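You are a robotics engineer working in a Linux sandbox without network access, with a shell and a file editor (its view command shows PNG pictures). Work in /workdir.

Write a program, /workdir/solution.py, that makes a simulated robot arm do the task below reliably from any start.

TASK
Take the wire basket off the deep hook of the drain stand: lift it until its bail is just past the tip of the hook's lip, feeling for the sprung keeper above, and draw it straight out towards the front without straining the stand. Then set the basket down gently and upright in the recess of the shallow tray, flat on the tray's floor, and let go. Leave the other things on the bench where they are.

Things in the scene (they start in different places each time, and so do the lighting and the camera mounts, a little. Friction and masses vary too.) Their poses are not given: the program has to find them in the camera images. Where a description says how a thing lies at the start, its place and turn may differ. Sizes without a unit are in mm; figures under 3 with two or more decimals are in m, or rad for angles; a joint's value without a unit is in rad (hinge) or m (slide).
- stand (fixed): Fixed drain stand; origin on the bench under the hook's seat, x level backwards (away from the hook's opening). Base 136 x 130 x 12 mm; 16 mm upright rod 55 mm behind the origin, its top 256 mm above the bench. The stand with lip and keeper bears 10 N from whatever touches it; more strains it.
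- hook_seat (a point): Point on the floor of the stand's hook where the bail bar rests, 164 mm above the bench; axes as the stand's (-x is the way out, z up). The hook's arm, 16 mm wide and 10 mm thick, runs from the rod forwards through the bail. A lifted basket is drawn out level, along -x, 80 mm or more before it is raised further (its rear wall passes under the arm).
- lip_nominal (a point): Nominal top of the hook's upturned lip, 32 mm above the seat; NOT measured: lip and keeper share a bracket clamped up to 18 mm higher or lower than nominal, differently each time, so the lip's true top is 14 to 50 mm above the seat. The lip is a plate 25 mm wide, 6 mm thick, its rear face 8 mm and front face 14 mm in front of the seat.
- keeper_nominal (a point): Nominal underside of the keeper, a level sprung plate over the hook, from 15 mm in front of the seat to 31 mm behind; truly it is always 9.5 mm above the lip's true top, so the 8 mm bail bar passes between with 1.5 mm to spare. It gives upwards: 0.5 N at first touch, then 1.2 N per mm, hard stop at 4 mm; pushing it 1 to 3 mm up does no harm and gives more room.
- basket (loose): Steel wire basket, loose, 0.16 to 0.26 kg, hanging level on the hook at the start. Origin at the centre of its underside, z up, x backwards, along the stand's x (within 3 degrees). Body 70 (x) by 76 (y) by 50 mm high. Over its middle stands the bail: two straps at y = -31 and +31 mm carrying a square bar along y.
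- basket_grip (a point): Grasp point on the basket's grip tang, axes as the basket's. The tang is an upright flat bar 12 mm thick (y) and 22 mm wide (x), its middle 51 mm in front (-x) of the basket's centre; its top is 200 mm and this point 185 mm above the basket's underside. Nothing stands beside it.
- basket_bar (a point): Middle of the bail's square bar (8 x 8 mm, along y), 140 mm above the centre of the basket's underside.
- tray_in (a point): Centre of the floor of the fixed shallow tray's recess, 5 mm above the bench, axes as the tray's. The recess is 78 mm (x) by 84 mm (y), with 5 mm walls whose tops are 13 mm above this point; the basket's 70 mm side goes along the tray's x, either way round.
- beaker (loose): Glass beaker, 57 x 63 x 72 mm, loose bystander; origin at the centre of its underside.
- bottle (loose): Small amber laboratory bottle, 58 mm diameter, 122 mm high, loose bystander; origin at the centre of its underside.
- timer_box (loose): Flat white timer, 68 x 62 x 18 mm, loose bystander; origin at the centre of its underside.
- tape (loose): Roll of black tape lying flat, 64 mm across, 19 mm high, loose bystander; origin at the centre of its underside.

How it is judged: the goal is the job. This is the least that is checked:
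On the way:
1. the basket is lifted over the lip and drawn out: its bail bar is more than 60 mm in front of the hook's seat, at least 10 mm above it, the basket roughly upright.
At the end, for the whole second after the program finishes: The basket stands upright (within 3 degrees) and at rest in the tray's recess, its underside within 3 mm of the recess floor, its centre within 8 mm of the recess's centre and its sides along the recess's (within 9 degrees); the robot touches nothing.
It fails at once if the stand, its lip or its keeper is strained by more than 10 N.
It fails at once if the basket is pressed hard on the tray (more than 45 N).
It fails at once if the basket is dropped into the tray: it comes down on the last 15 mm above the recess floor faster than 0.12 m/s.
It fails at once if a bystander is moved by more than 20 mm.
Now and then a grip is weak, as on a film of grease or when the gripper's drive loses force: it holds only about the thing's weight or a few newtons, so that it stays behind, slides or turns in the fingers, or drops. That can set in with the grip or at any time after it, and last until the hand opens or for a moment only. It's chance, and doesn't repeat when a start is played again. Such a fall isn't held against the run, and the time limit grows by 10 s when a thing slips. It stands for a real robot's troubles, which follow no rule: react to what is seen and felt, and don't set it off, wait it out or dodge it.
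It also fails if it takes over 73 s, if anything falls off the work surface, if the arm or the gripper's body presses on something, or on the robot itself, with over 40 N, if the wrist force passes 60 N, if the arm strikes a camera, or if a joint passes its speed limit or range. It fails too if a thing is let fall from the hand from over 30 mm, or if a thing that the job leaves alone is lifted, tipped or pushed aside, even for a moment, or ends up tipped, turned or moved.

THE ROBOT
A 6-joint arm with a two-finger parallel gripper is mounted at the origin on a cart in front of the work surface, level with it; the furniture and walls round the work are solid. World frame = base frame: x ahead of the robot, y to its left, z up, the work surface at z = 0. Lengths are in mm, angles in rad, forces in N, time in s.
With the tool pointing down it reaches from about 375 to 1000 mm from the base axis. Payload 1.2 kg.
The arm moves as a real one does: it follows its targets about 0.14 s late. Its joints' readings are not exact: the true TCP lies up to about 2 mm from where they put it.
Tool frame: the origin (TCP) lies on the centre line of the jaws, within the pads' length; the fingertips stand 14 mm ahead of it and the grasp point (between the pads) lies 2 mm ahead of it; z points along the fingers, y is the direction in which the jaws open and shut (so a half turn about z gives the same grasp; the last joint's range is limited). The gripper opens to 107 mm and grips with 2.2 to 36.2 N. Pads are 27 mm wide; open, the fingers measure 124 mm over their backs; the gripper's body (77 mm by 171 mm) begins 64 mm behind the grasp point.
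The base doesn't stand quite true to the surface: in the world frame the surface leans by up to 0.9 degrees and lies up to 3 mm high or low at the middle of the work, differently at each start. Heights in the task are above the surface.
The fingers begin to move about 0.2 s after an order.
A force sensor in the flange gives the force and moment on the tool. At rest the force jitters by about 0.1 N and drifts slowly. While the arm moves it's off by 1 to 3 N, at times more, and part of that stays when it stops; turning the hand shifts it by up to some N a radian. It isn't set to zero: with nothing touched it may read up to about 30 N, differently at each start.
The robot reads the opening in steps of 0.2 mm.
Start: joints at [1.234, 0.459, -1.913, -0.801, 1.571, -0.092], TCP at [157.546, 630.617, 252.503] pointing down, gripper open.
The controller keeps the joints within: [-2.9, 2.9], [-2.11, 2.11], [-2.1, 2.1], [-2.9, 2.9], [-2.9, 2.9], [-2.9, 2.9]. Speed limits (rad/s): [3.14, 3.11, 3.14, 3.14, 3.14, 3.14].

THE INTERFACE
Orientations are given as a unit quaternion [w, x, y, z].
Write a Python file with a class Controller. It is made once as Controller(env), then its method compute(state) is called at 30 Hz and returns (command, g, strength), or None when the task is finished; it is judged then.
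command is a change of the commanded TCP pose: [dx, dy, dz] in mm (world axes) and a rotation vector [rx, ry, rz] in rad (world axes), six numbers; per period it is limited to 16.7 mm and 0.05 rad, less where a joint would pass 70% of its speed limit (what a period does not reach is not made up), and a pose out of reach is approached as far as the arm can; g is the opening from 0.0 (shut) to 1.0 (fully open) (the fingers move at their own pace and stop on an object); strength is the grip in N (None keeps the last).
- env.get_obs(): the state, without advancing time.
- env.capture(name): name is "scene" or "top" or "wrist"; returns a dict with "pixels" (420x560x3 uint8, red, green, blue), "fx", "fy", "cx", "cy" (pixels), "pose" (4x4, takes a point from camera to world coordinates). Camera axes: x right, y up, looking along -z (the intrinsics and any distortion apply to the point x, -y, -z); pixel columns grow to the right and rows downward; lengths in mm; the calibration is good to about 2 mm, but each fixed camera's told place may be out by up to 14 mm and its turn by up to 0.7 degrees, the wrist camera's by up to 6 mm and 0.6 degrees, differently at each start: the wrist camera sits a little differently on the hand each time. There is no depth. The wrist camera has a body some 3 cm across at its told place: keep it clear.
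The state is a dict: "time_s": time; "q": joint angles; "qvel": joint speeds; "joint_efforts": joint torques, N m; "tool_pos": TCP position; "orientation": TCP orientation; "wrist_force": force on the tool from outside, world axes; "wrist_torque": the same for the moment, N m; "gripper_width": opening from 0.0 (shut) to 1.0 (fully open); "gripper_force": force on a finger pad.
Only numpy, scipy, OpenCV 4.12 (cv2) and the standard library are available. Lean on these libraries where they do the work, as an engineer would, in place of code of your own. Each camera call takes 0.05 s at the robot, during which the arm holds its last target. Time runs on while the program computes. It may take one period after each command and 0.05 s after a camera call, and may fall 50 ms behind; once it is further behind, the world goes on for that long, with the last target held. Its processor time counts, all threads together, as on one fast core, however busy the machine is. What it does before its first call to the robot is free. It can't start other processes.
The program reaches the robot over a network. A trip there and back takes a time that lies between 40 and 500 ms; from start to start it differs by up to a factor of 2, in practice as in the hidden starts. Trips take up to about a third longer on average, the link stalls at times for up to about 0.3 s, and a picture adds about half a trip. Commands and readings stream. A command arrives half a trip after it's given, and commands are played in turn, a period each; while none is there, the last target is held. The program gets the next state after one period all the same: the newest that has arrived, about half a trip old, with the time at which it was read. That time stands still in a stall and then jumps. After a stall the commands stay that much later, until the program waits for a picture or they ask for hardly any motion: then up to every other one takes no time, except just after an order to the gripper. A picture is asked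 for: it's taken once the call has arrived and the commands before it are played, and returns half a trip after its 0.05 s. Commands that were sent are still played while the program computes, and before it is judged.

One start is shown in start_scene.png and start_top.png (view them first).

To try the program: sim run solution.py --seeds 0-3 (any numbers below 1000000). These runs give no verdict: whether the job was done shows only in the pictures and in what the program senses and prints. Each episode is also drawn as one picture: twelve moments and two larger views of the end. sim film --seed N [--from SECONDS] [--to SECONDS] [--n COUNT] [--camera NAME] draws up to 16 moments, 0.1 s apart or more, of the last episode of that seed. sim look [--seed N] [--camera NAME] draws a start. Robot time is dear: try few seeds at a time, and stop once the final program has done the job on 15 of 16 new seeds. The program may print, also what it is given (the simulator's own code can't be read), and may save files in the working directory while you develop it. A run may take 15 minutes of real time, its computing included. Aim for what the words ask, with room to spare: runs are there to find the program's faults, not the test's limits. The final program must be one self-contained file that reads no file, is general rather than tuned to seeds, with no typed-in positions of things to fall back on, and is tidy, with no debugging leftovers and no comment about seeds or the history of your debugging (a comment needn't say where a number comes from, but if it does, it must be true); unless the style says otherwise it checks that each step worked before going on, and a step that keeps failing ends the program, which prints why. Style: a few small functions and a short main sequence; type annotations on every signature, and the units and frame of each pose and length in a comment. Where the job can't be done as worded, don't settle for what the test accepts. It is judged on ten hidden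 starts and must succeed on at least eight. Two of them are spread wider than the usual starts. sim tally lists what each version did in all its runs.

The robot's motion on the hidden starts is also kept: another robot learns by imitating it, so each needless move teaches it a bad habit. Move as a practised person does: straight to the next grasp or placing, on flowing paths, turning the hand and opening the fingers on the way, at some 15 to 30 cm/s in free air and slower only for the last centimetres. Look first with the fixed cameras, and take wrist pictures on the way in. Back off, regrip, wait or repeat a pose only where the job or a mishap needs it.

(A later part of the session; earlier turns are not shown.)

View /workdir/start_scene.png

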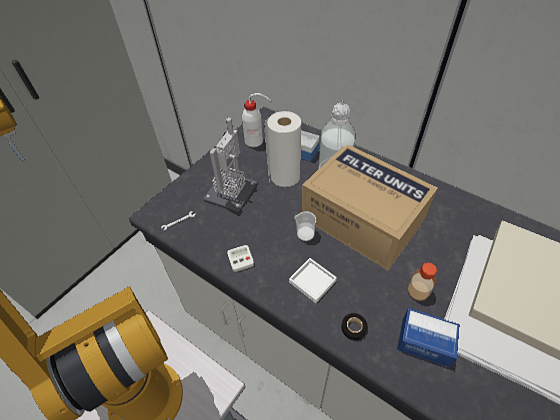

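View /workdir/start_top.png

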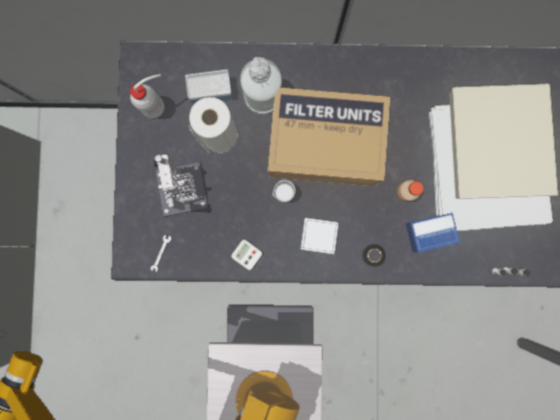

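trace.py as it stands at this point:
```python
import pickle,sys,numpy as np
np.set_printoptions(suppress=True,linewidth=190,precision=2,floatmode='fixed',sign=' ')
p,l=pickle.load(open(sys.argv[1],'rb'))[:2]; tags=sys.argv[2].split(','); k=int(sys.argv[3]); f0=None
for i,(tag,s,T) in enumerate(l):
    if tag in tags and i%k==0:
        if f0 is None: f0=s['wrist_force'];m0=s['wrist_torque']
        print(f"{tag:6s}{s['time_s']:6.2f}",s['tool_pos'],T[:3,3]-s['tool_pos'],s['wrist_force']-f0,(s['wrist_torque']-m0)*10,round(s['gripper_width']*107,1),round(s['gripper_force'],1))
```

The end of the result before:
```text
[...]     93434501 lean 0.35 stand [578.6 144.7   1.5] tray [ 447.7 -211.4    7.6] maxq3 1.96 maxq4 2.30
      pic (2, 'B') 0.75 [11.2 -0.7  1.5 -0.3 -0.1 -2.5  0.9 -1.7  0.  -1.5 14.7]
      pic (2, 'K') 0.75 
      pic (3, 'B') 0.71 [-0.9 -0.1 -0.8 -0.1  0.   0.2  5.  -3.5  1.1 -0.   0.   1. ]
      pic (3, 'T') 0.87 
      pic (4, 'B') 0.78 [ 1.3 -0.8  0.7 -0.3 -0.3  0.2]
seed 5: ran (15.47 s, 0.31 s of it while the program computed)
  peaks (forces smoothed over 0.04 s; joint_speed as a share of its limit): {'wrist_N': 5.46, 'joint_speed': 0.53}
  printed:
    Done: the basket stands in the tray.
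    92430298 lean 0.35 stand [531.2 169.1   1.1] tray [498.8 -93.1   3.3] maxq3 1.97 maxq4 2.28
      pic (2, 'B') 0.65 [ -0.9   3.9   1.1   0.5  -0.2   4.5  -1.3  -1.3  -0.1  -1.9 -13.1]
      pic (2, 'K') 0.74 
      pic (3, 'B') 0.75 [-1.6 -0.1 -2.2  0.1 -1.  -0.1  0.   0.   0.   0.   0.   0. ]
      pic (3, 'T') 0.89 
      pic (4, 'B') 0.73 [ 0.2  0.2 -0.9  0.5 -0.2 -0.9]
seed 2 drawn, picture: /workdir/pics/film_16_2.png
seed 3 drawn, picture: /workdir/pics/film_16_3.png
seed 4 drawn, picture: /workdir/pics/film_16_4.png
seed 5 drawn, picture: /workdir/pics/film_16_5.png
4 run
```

```bash
cd /workdir; cat > show.py <<'E'
import pickle,sys,cv2,numpy as np
rows=[];S=2 if len(sys.argv)>2 else 3
for n in sys.argv[1:]:
    p,l,sup=pickle.load(open(f'data/r_{n}.pkl','rb')); row=[]
    for i in range(2,len(p)):
        im=cv2.resize((255*(p[i]['pixels'][...,::-1]/255.)**.75).astype('uint8'),None,fx=S,fy=S,interpolation=cv2.INTER_CUBIC)
        a=[a for a in sup if a[0]==i]; c=280
        if a:
            a=a[-1]; c=int(np.clip(a[4][:,0].mean(),110,450))
            for u,k in zip(a[4],a[5]): im[int(np.clip((u[1]+.5)*S,0,420*S-1)),int(np.clip((u[0]+.5)*S,0,560*S-1))]=(0,255,0) if k else (0,0,255)
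        row.append(im[:,(c-110)*S:(c+110)*S])
    rows+=row
k=6 if S==2 else 3
while len(rows)%k: rows.append(rows[0]*0)
cv2.imwrite('a.png',np.vstack([np.hstack(rows[i:i+k]) for i in range(0,len(rows),k)]))
E
python3 show.py 92886347 92081511 93434501 92430298
cat > trace.py <<'E'
import pickle,sys,numpy as np
np.set_printoptions(suppress=True,linewidth=190,precision=1,floatmode='fixed',sign=' ')
p,l=pickle.load(open(f'data/r_{sys.argv[1]}.pkl','rb'))[:2]; a,b=float(sys.argv[2]),float(sys.argv[3]); k=int(sys.argv[4]); f0=None
for i,(tag,s,T,ld) in enumerate(l):
    if a<=s['time_s']<=b and i%k==0:
        if f0 is None: f0=s['wrist_force']
        print(f"{tag[:22]:22s}{s['time_s']:6.2f}",s['tool_pos'],T[:3,3]-s['tool_pos'],s['wrist_force']-f0,round(ld,2),round(s['gripper_width']*107,1),round(s['gripper_force'],1),*([' '.join('%.2f'%q for q in s['q'])] if len(sys.argv)>5 else []))
E
python3 trace.py 92081511 0 4.8 5 q;  python3 trace.py 92081511 4.8 17 3
```

View /workdir/a.png

```text
run/follow              0.00 [ 157.5  630.5  252.0] [ 0.3 -0.3  0.2] [ 0.0  0.0  0.0] 0.09 107.0 0.0 1.23 0.46 -1.91 -0.80 1.57 -0.09
run/follow              0.80 [ 157.5  630.5  252.0] [ 6.8 -6.8  4.3] [ 0.0 -0.1 -0.2] 0.13 107.0 0.0 1.23 0.46 -1.91 -0.80 1.57 -0.09
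run/follow              0.97 [ 160.2  627.9  252.5] [ 18.4 -19.0  12.6] [-0.4  0.3 -1.0] 0.17 107.0 0.0 1.23 0.46 -1.90 -0.77 1.55 -0.09
run/follow              1.13 [ 169.3  618.9  258.1] [ 28.9 -31.3  18.4] [-0.1  0.7 -1.3] 0.58 107.0 0.0 1.24 0.45 -1.87 -0.66 1.48 -0.09
run/follow              1.30 [ 185.5  602.1  268.2] [ 31.9 -36.4  18.5] [-0.3 -0.3 -0.7] 1.41 107.0 0.0 1.25 0.45 -1.80 -0.48 1.35 -0.09
run/follow              1.47 [ 204.4  581.0  280.3] [ 31.0 -37.3  15.3] [ 0.5 -0.2 -0.7] 2.12 107.0 0.0 1.26 0.45 -1.74 -0.28 1.19 -0.09
run/follow              1.63 [ 223.1  558.8  289.9] [ 29.5 -36.9  13.2] [-1.1 -0.7 -0.2] 3.05 107.0 0.0 1.27 0.46 -1.70 -0.10 1.03 -0.09
run/follow              1.80 [ 240.8  536.7  298.3] [ 28.3 -37.1  11.2] [-0.1 -0.4 -1.0] 3.85 107.0 0.0 1.27 0.48 -1.67 0.07 0.87 -0.09
run/follow              1.97 [ 257.4  515.1  305.8] [ 28.6 -39.6   9.5] [ 0.1 -0.8 -1.2] 4.64 107.0 0.0 1.27 0.49 -1.67 0.23 0.72 -0.09
run/follow              2.13 [ 274.1  492.8  312.3] [ 31.1 -46.1   8.2] [-1.3 -0.6 -0.5] 5.31 107.0 0.0 1.26 0.50 -1.68 0.37 0.56 -0.09
run/follow              2.30 [ 292.0  467.8  316.8] [ 35.5 -57.4   8.0] [ 0.9 -0.2 -1.6] 5.91 107.0 0.0 1.25 0.49 -1.74 0.50 0.39 -0.09
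run/follow              2.47 [ 313.1  436.8  321.7] [ 35.9 -64.1   5.3] [-1.3 -0.1 -1.2] 6.06 107.0 0.0 1.21 0.45 -1.84 0.57 0.19 -0.10
run/follow              2.63 [ 333.5  403.1  326.6] [ 35.5 -68.5   0.2] [ 0.9  0.4 -3.2] 6.03 107.0 0.0 1.16 0.40 -1.95 0.62 -0.02 -0.09
run/follow              2.80 [ 354.0  365.9  328.2] [ 31.7 -66.0  -3.4] [-0.8 -1.3 -2.5] 6.23 107.0 0.0 1.08 0.34 -2.04 0.71 -0.24 -0.08
run/follow              2.97 [ 373.2  329.2  327.9] [ 27.8 -63.1  -6.6] [-0.4 -1.7 -3.0] 6.14 107.0 0.0 0.97 0.29 -2.07 0.92 -0.45 -0.08
run/follow              3.13 [ 389.5  294.9  324.7] [ 26.3 -64.0  -8.5] [-2.3 -0.4 -1.9] 5.78 107.0 0.0 0.86 0.26 -2.05 1.18 -0.65 -0.07
run/follow              3.30 [ 404.8  260.9  320.4] [ 24.9 -65.9 -10.9] [-1.1 -1.3 -1.8] 5.22 107.0 0.0 0.73 0.25 -1.99 1.45 -0.84 -0.07
run/follow              3.47 [ 419.3  225.3  315.2] [ 22.9 -65.0 -13.4] [-2.5 -0.7 -1.5] 4.39 107.0 0.0 0.59 0.27 -1.91 1.70 -1.03 -0.06
run/follow              3.63 [ 432.7  189.5  307.9] [ 18.5 -55.5 -12.8] [-1.2 -1.2 -1.5] 3.73 107.0 0.0 0.43 0.31 -1.83 1.91 -1.22 -0.06
run/follow              3.80 [ 444.1  156.5  299.9] [ 12.0 -37.5  -8.9] [-1.1  0.4 -1.2] 3.01 107.0 0.0 0.29 0.36 -1.76 2.08 -1.39 -0.06
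settle/wait             4.28 [ 455.1  119.9  290.4] [ 2.1 -4.4 -0.4] [-1.7 -0.6 -0.5] 2.34 107.0 0.0 0.13 0.43 -1.69 2.24 -1.58 -0.06
grip/follow             4.44 [ 454.9  120.1  290.7] [ 2.9 -0.4 -2.9] [-2.5 -0.6 -0.7] 0.04 107.0 0.0 0.13 0.43 -1.69 2.24 -1.58 -0.06
grip/follow             4.61 [ 455.2  119.8  290.4] [ 16.0  -1.6 -17.3] [-2.5 -0.6 -0.3] 0.09 107.0 0.0 0.13 0.44 -1.69 2.24 -1.58 -0.06
grip/follow             4.78 [ 462.0  118.8  283.9] [ 26.0  -1.9 -33.5] [-3.2 -0.7 -0.7] 0.09 97.1 0.0 0.12 0.45 -1.68 2.23 -1.58 -0.06
grip/follow             4.84 [ 467.5  118.1  277.8] [ 26.5  -1.4 -37.0] [ 0.0  0.0  0.0] 0.08 84.2 0.0
grip/follow             4.94 [ 477.2  117.1  265.3] [ 24.9  -0.2 -39.5] [-0.6 -0.7  0.4] 0.02 63.4 0.0
grip/follow             5.04 [ 486.8  116.4  251.2] [ 21.2   0.8 -38.0] [ 1.0 -0.7  0.4] -0.1 45.9 0.0
grip/follow             5.14 [ 495.6  116.2  236.8] [ 15.8   1.4 -31.7] [ 0.7 -0.8  1.2] -0.04 42.5 0.0
grip/follow             5.24 [ 503.0  116.3  222.7] [  9.4   1.4 -20.3] [ 1.1 -1.9  1.6] -0.03 42.0 0.0
grip/wait               5.34 [ 508.1  116.5  211.3] [ 4.3  1.1 -8.8] [ 0.4 -0.8  0.6] 0.03 42.0 0.0
grip/wait               5.44 [ 511.0  116.8  204.4] [ 1.4  0.8 -2.0] [ 0.9 -0.9  1.0] 0.04 42.0 0.0
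grip/wait               5.54 [ 512.0  116.9  202.5] [ 0.3  0.8 -0.1] [ 1.0 -0.9  0.4] 0.04 42.0 0.0
grip/wait               5.64 [ 512.5  116.9  202.5] [-0.1  0.7 -0.0] [ 0.9 -1.0  0.7] 0.0 37.5 0.0
grip/wait               5.74 [ 512.6  116.9  202.5] [-0.2  0.7 -0.0] [ 0.8 -0.6  1.0] 0.02 19.2 0.0
lift_to_keeper/follow   5.84 [ 512.6  116.8  202.4] [-0.2  0.8  2.0] [ 0.8 -1.0  0.9] 0.09 11.9 36.0
lift_to_keeper/follow   5.94 [ 512.6  116.8  202.4] [ 0.1  0.9  8.7] [ 0.9 -0.7  0.7] 0.1 11.9 36.0
lift_to_keeper/follow   6.04 [ 512.7  116.9  202.5] [  0.3   0.9  15.6] [ 0.8 -0.9 -1.2] 1.51 11.9 36.0
lift_to_keeper/follow   6.14 [ 512.5  116.8  204.9] [  0.8   1.0  20.2] [ 0.6 -1.1 -2.1] 2.73 11.9 36.0
lift_to_keeper/follow   6.24 [ 512.9  116.9  211.1] [  0.6   1.0  21.0] [-0.2 -0.5 -1.2] 2.5 11.9 36.0
lift_to_keeper/follow   6.34 [ 513.3  116.9  218.7] [  0.5   0.9  20.0] [ 0.4 -0.6 -2.1] 2.36 11.9 36.0
lift_to_keeper/creep    6.44 [ 513.6  117.0  226.0] [  0.2   0.9  14.1] [ 0.6 -0.8 -2.0] 2.37 11.9 36.0
lift_to_keeper/creep    6.54 [ 513.9  117.0  232.9] [-0.0  0.9  7.2] [ 0.2 -0.6 -1.7] 2.35 11.9 36.0
lift_to_keeper/creep    6.64 [ 514.2  117.1  238.0] [-0.4  0.8  2.3] [ 0.7 -0.1 -1.0] 2.14 11.9 36.0
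lift_to_keeper/creep    6.74 [ 514.2  117.0  239.4] [-0.3  0.8  1.3] [ 0.7 -0.6 -1.4] 2.29 11.9 36.0
lift_to_keeper/creep    6.84 [ 514.0  117.0  239.6] [-0.2  0.8  1.6] [ 0.5 -0.7 -1.7] 2.4 11.9 36.0
lift_to_keeper/creep    6.94 [ 514.0  117.0  239.8] [-0.2  0.8  1.9] [ 0.3 -0.6 -1.7] 2.41 11.9 36.0
lift_to_keeper/creep    7.04 [ 514.0  117.0  240.0] [-0.2  0.8  2.0] [ 0.4 -1.0 -1.7] 2.44 11.9 36.0
lift_to_keeper/creep    7.14 [ 514.0  117.0  240.6] [-0.2  0.8  2.0] [ 0.4 -0.7 -2.0] 2.42 11.9 36.0
lift_to_keeper/creep    7.24 [ 514.1  117.0  241.1] [-0.2  0.8  1.8] [ 0.9 -0.8 -1.8] 2.36 11.9 36.0
lift_to_keeper/creep    7.34 [ 514.1  117.1  241.7] [-0.2  0.8  1.8] [ 0.6 -1.0 -1.5] 2.4 11.9 36.0
lift_to_keeper/creep    7.44 [ 514.0  117.1  242.1] [-0.2  0.8  1.7] [ 0.4 -0.7 -1.8] 2.39 11.9 36.0
lift_to_keeper/creep    7.54 [ 514.0  117.1  242.6] [-0.2  0.7  1.7] [ 0.6 -0.9 -1.8] 2.43 11.9 36.0
lift_to_keeper/creep    7.64 [ 514.0  117.2  243.1] [-0.2  0.7  1.7] [ 0.3 -1.0 -2.0] 2.43 11.9 36.0
lift_to_keeper/creep    7.74 [ 514.0  117.2  243.5] [-0.2  0.7  1.7] [ 0.7 -1.0 -1.8] 2.42 11.9 36.0
lift_to_keeper/creep    7.84 [ 514.0  117.2  244.0] [-0.2  0.7  1.7] [ 0.5 -0.9 -1.8] 2.39 11.9 36.0
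lift_to_keeper/creep    7.94 [ 514.0  117.2  244.4] [-0.2  0.7  1.7] [ 0.4 -0.9 -1.6] 2.41 11.9 36.0
lift_to_keeper/creep    8.04 [ 514.0  117.2  244.8] [-0.2  0.7  1.8] [ 0.8 -0.7 -2.6] 2.99 11.9 36.0
draw_out/follow         8.14 [ 514.0  117.2  245.1] [-1.1  0.6  1.2] [ 0.8 -0.8 -3.0] 3.28 11.9 36.0
draw_out/follow         8.24 [ 513.9  117.2  245.6] [-2.5  0.3  0.8] [ 0.9 -0.9 -3.9] 3.66 11.9 36.0
draw_out/follow         8.34 [ 513.9  117.2  245.9] [-3.8  0.1  0.5] [ 1.2 -1.0 -4.1] 3.92 11.9 36.0
draw_out/follow         8.44 [ 512.8  117.0  246.0] [-4.1  0.0  0.4] [ 1.3 -0.7 -4.0] 4.05 11.9 36.0
draw_out/follow         8.54 [ 511.4  116.9  246.0] [-4.1 -0.0  0.3] [ 1.1 -1.0 -4.2] 4.07 11.9 36.0
draw_out/follow         8.64 [ 510.0  116.7  246.0] [-4.1 -0.1  0.3] [ 0.9 -0.5 -4.2] 4.07 11.9 36.0
draw_out/follow         8.74 [ 508.6  116.6  245.9] [-3.7 -0.2  0.3] [ 1.2 -0.2 -4.2] 4.13 11.9 36.0
draw_out/follow         8.84 [ 507.2  116.4  245.9] [-7.7 -0.8  0.3] [ 0.8 -0.3 -4.2] 4.08 11.9 36.0
draw_out/follow         8.94 [ 505.9  116.1  245.9] [-17.5  -2.3   0.2] [ 1.5 -0.5 -4.0] 4.11 11.9 36.0
draw_out/follow         9.04 [ 503.5  115.6  245.6] [-28.0  -3.8   0.3] [ 1.9  0.2 -3.7] 3.31 11.9 36.0
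draw_out/follow         9.14 [ 496.7  114.4  245.1] [-33.9  -4.7   0.6] [ 2.0 -1.1 -3.4] 3.02 11.9 36.0
draw_out/follow         9.24 [ 485.6  112.7  245.4] [-35.7  -5.0   0.1] [ 0.6 -0.6 -1.4] 1.95 11.9 36.0
draw_out/follow         9.34 [ 473.3  110.7  245.9] [-36.2  -5.1  -0.5] [ 0.1 -1.0 -1.2] 2.28 11.9 36.0
draw_out/follow         9.44 [ 460.6  108.7  245.9] [-32.8  -4.5  -0.7] [ 0.2 -0.7 -1.3] 2.34 11.9 36.0
carry/follow            9.54 [ 447.8  106.6  245.8] [-33.8  -8.9   4.8] [ 1.1 -1.1 -1.0] 2.34 11.9 36.0
carry/follow            9.64 [ 435.5  104.7  245.8] [-25.0 -27.6  13.3] [ 0.1 -0.0 -1.5] 2.83 11.9 36.0
carry/follow            9.74 [ 424.2  101.9  246.9] [-12.3 -50.3  17.1] [ 1.4 -0.3 -1.6] 2.31 11.9 36.0
carry/follow            9.84 [ 415.0   91.2  253.0] [ -0.5 -65.4  13.8] [-0.2 -0.1 -1.5] 3.12 11.9 36.0
carry/follow            9.94 [ 412.6   71.0  260.3] [  5.0 -70.8   8.2] [ 0.2 -0.9 -0.5] 2.62 11.9 36.0
carry/follow           10.04 [ 413.4   46.6  264.8] [  7.5 -72.3   4.6] [ 0.3  1.2 -2.1] 2.21 11.9 36.0
carry/follow           10.14 [ 415.4   21.0  267.3] [  8.9 -72.6   2.5] [-0.5  0.4 -2.0] 2.48 11.9 36.0
carry/follow           10.24 [418.4  -4.7 269.4] [  9.4 -72.5   0.5] [ 1.8 -1.7 -1.5] 2.27 11.9 36.0
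carry/follow           10.34 [421.6 -30.5 270.5] [  9.7 -72.5  -0.8] [ 0.2 -0.8 -2.0] 2.24 11.9 36.0
carry/follow           10.44 [425.0 -56.3 270.8] [  9.8 -72.6  -1.7] [-1.2 -1.1 -2.7] 2.29 11.9 36.0
carry/follow           10.54 [428.4 -82.0 270.8] [  9.9 -72.5  -2.3] [ 0.8  0.1 -0.4] 2.2 11.9 36.0
carry/follow           10.64 [ 431.9 -107.8  270.6] [ 10.0 -72.4  -2.7] [-0.2 -0.4 -2.6] 2.19 11.9 36.0
carry/follow           10.74 [ 435.4 -133.5  270.2] [ 10.0 -71.9  -3.1] [ 1.2  0.7 -2.8] 2.16 11.9 36.0
carry/follow           10.84 [ 438.9 -159.3  269.6] [  9.4 -67.3  -3.2] [ 0.7  0.6 -2.6] 2.17 11.9 36.0
carry/follow           10.94 [ 442.4 -184.9  268.9] [  8.0 -57.5  -3.0] [ 0.6 -0.6 -1.6] 2.06 11.9 36.0
carry/follow           11.04 [ 445.6 -209.0  268.0] [  6.4 -44.5  -2.4] [ 0.2 -0.5 -1.1] 2.01 11.9 36.0
carry/follow           11.14 [ 448.1 -229.1  267.0] [  4.6 -30.2  -1.7] [ 1.0 -0.9 -2.6] 1.98 11.9 36.0
lower/follow           11.47 [ 452.6 -258.9  265.0] [ 0.2 -0.6 -0.3] [ 0.3 -0.2 -1.9] 2.08 11.9 36.0
lower/follow           11.57 [ 452.9 -259.5  265.2] [-0.1  0.0 -6.6] [ 0.2  0.0 -1.7] 2.12 11.9 36.0
lower/follow           11.67 [ 453.1 -259.6  265.3] [ -0.2   0.3 -18.7] [ 0.6 -0.1 -1.8] 2.07 11.9 36.0
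lower/follow           11.77 [ 453.5 -260.0  263.3] [ -0.6   0.9 -31.6] [ 0.5 -0.8 -1.1] 1.79 11.9 36.0
lower/follow           11.87 [ 453.5 -260.0  255.8] [ -0.6   1.1 -38.8] [ 1.9 -0.1 -1.5] 1.84 11.9 36.0
lower/follow           11.97 [ 453.2 -260.0  243.1] [ -0.3   1.1 -36.5] [ 1.0 -0.1 -1.8] 2.0 11.9 36.0
lower/follow           12.07 [ 453.0 -260.1  228.2] [ -0.1   1.2 -26.6] [ 0.6 -1.0 -1.9] 2.16 11.9 36.0
lower/follow           12.17 [ 452.8 -259.9  214.5] [  0.1   1.0 -16.5] [ 0.9 -0.6 -1.5] 2.25 11.9 36.0
lower/follow           12.27 [ 452.8 -259.7  205.4] [  0.1   0.8 -10.8] [ 0.5 -0.3 -1.3] 2.27 11.9 36.0
lower/follow           12.37 [ 453.0 -259.7  200.6] [-0.1  0.8 -9.6] [ 0.5 -0.6 -1.4] 2.12 11.9 36.0
lower/follow           12.47 [ 453.2 -259.7  197.4] [-0.3  0.8 -9.8] [ 0.5 -0.7 -1.5] 2.05 11.9 36.0
lower/follow           12.57 [ 453.2 -259.7  194.0] [-0.3  0.8 -9.2] [ 1.0 -0.4 -1.2] 2.04 11.9 36.0
lower/creep            12.67 [ 453.2 -259.7  190.3] [-0.3  0.8 -5.6] [ 0.7 -0.3 -1.2] 2.02 11.9 36.0
lower/creep            12.77 [ 453.2 -259.6  186.8] [-0.2  0.7 -2.0] [ 0.7 -0.7 -1.4] 2.14 11.9 36.0
lower/creep            12.87 [ 453.1 -259.5  184.7] [-0.1  0.7 -0.5] [ 0.4 -0.4 -1.3] 2.17 11.9 36.0
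lower/creep            12.97 [ 453.1 -259.6  184.4] [-0.2  0.7 -0.7] [ 0.5 -0.3 -1.5] 2.07 11.9 36.0
lower/creep            13.07 [ 453.2 -259.6  184.3] [-0.3  0.8 -1.0] [ 0.5  0.0 -1.5] 2.09 11.9 36.0
lower/creep            13.17 [ 453.2 -259.6  183.9] [-0.2  0.8 -1.2] [ 0.5 -0.3 -1.2] 2.07 11.9 36.0
lower/creep            13.27 [ 453.2 -259.6  183.3] [-0.2  0.7 -1.1] [ 0.5 -0.5 -1.7] 2.05 11.9 36.0
lower/creep            13.37 [ 453.1 -259.6  182.7] [-0.2  0.7 -1.0] [ 0.6 -0.3 -1.4] 2.01 11.9 36.0
lower/creep            13.47 [ 453.1 -259.6  182.2] [-0.2  0.7 -1.0] [ 1.0 -0.3 -1.4] 2.04 11.9 36.0
lower/creep            13.57 [ 453.1 -259.6  181.7] [-0.2  0.7 -1.0] [ 0.4 -0.1 -1.6] 2.07 11.9 36.0
lower/creep            13.67 [ 453.1 -259.6  181.2] [-0.2  0.7 -1.0] [ 0.9 -0.1 -1.4] 2.06 11.9 36.0
lower/creep            13.77 [ 453.1 -259.6  180.7] [-0.2  0.7 -1.0] [ 0.4 -0.7 -1.2] 2.05 11.9 36.0
lower/creep            13.87 [ 453.1 -259.6  180.2] [-0.2  0.7 -1.0] [ 0.6 -0.4 -1.5] 2.04 11.9 36.0
lower/creep            13.97 [ 453.1 -259.6  179.7] [-0.2  0.7 -1.0] [ 0.8 -0.3 -1.4] 2.0 11.9 36.0
lower/creep            14.07 [ 453.1 -259.6  179.2] [-0.2  0.7 -1.0] [ 0.4 -0.0 -1.2] 2.02 11.9 36.0
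let_go/wait            14.17 [ 453.1 -259.6  178.9] [-0.2  0.7  0.2] [-0.1 -0.2  1.7] 0.31 11.9 36.0
let_go/wait            14.27 [ 453.2 -259.6  178.7] [-0.3  0.7  0.4] [-0.8  0.1  4.0] -1.07 11.9 36.0
let_go/wait            14.37 [ 453.2 -259.6  178.7] [-0.3  0.7  0.5] [-0.3 -0.1  4.6] -1.88 11.9 36.0
let_go/wait            14.47 [ 453.2 -259.6  178.7] [-0.3  0.7  0.5] [-0.5 -0.2  4.6] -1.88 11.9 36.0
let_go/wait            14.57 [ 453.3 -259.6  178.6] [-0.3  0.8  0.6] [ 0.7 -0.1  0.7] -0.15 21.8 0.0
let_go/follow          14.67 [ 453.3 -259.6  178.6] [-1.7  1.0  4.4] [ 0.7 -0.0  0.9] -0.13 38.3 0.0
let_go/follow          14.77 [ 453.3 -259.6  178.6] [-5.2  1.5 13.7] [ 0.3 -0.3  0.8] -0.12 41.5 0.0
let_go/follow          14.87 [ 452.9 -259.3  179.0] [-10.7   2.0  27.8] [ 0.3 -0.5  0.5] -0.1 42.0 0.0
let_go/follow          14.97 [ 450.8 -258.7  183.6] [-15.8   2.4  38.0] [ 0.3  0.2 -0.1] -0.13 42.0 0.0
let_go/follow          15.07 [ 446.8 -258.1  194.4] [-18.3   2.9  37.7] [ 0.5 -1.5 -0.1] -0.21 42.0 0.0
let_go/follow          15.17 [ 440.9 -257.6  209.3] [-16.9   3.0  28.2] [ 1.5  0.3  2.5] -0.25 42.0 0.0
run                    15.27 [ 434.2 -256.9  223.4] [-11.1   2.4  14.8] [ 0.2 -0.9  0.8] -0.19 42.0 0.0
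```

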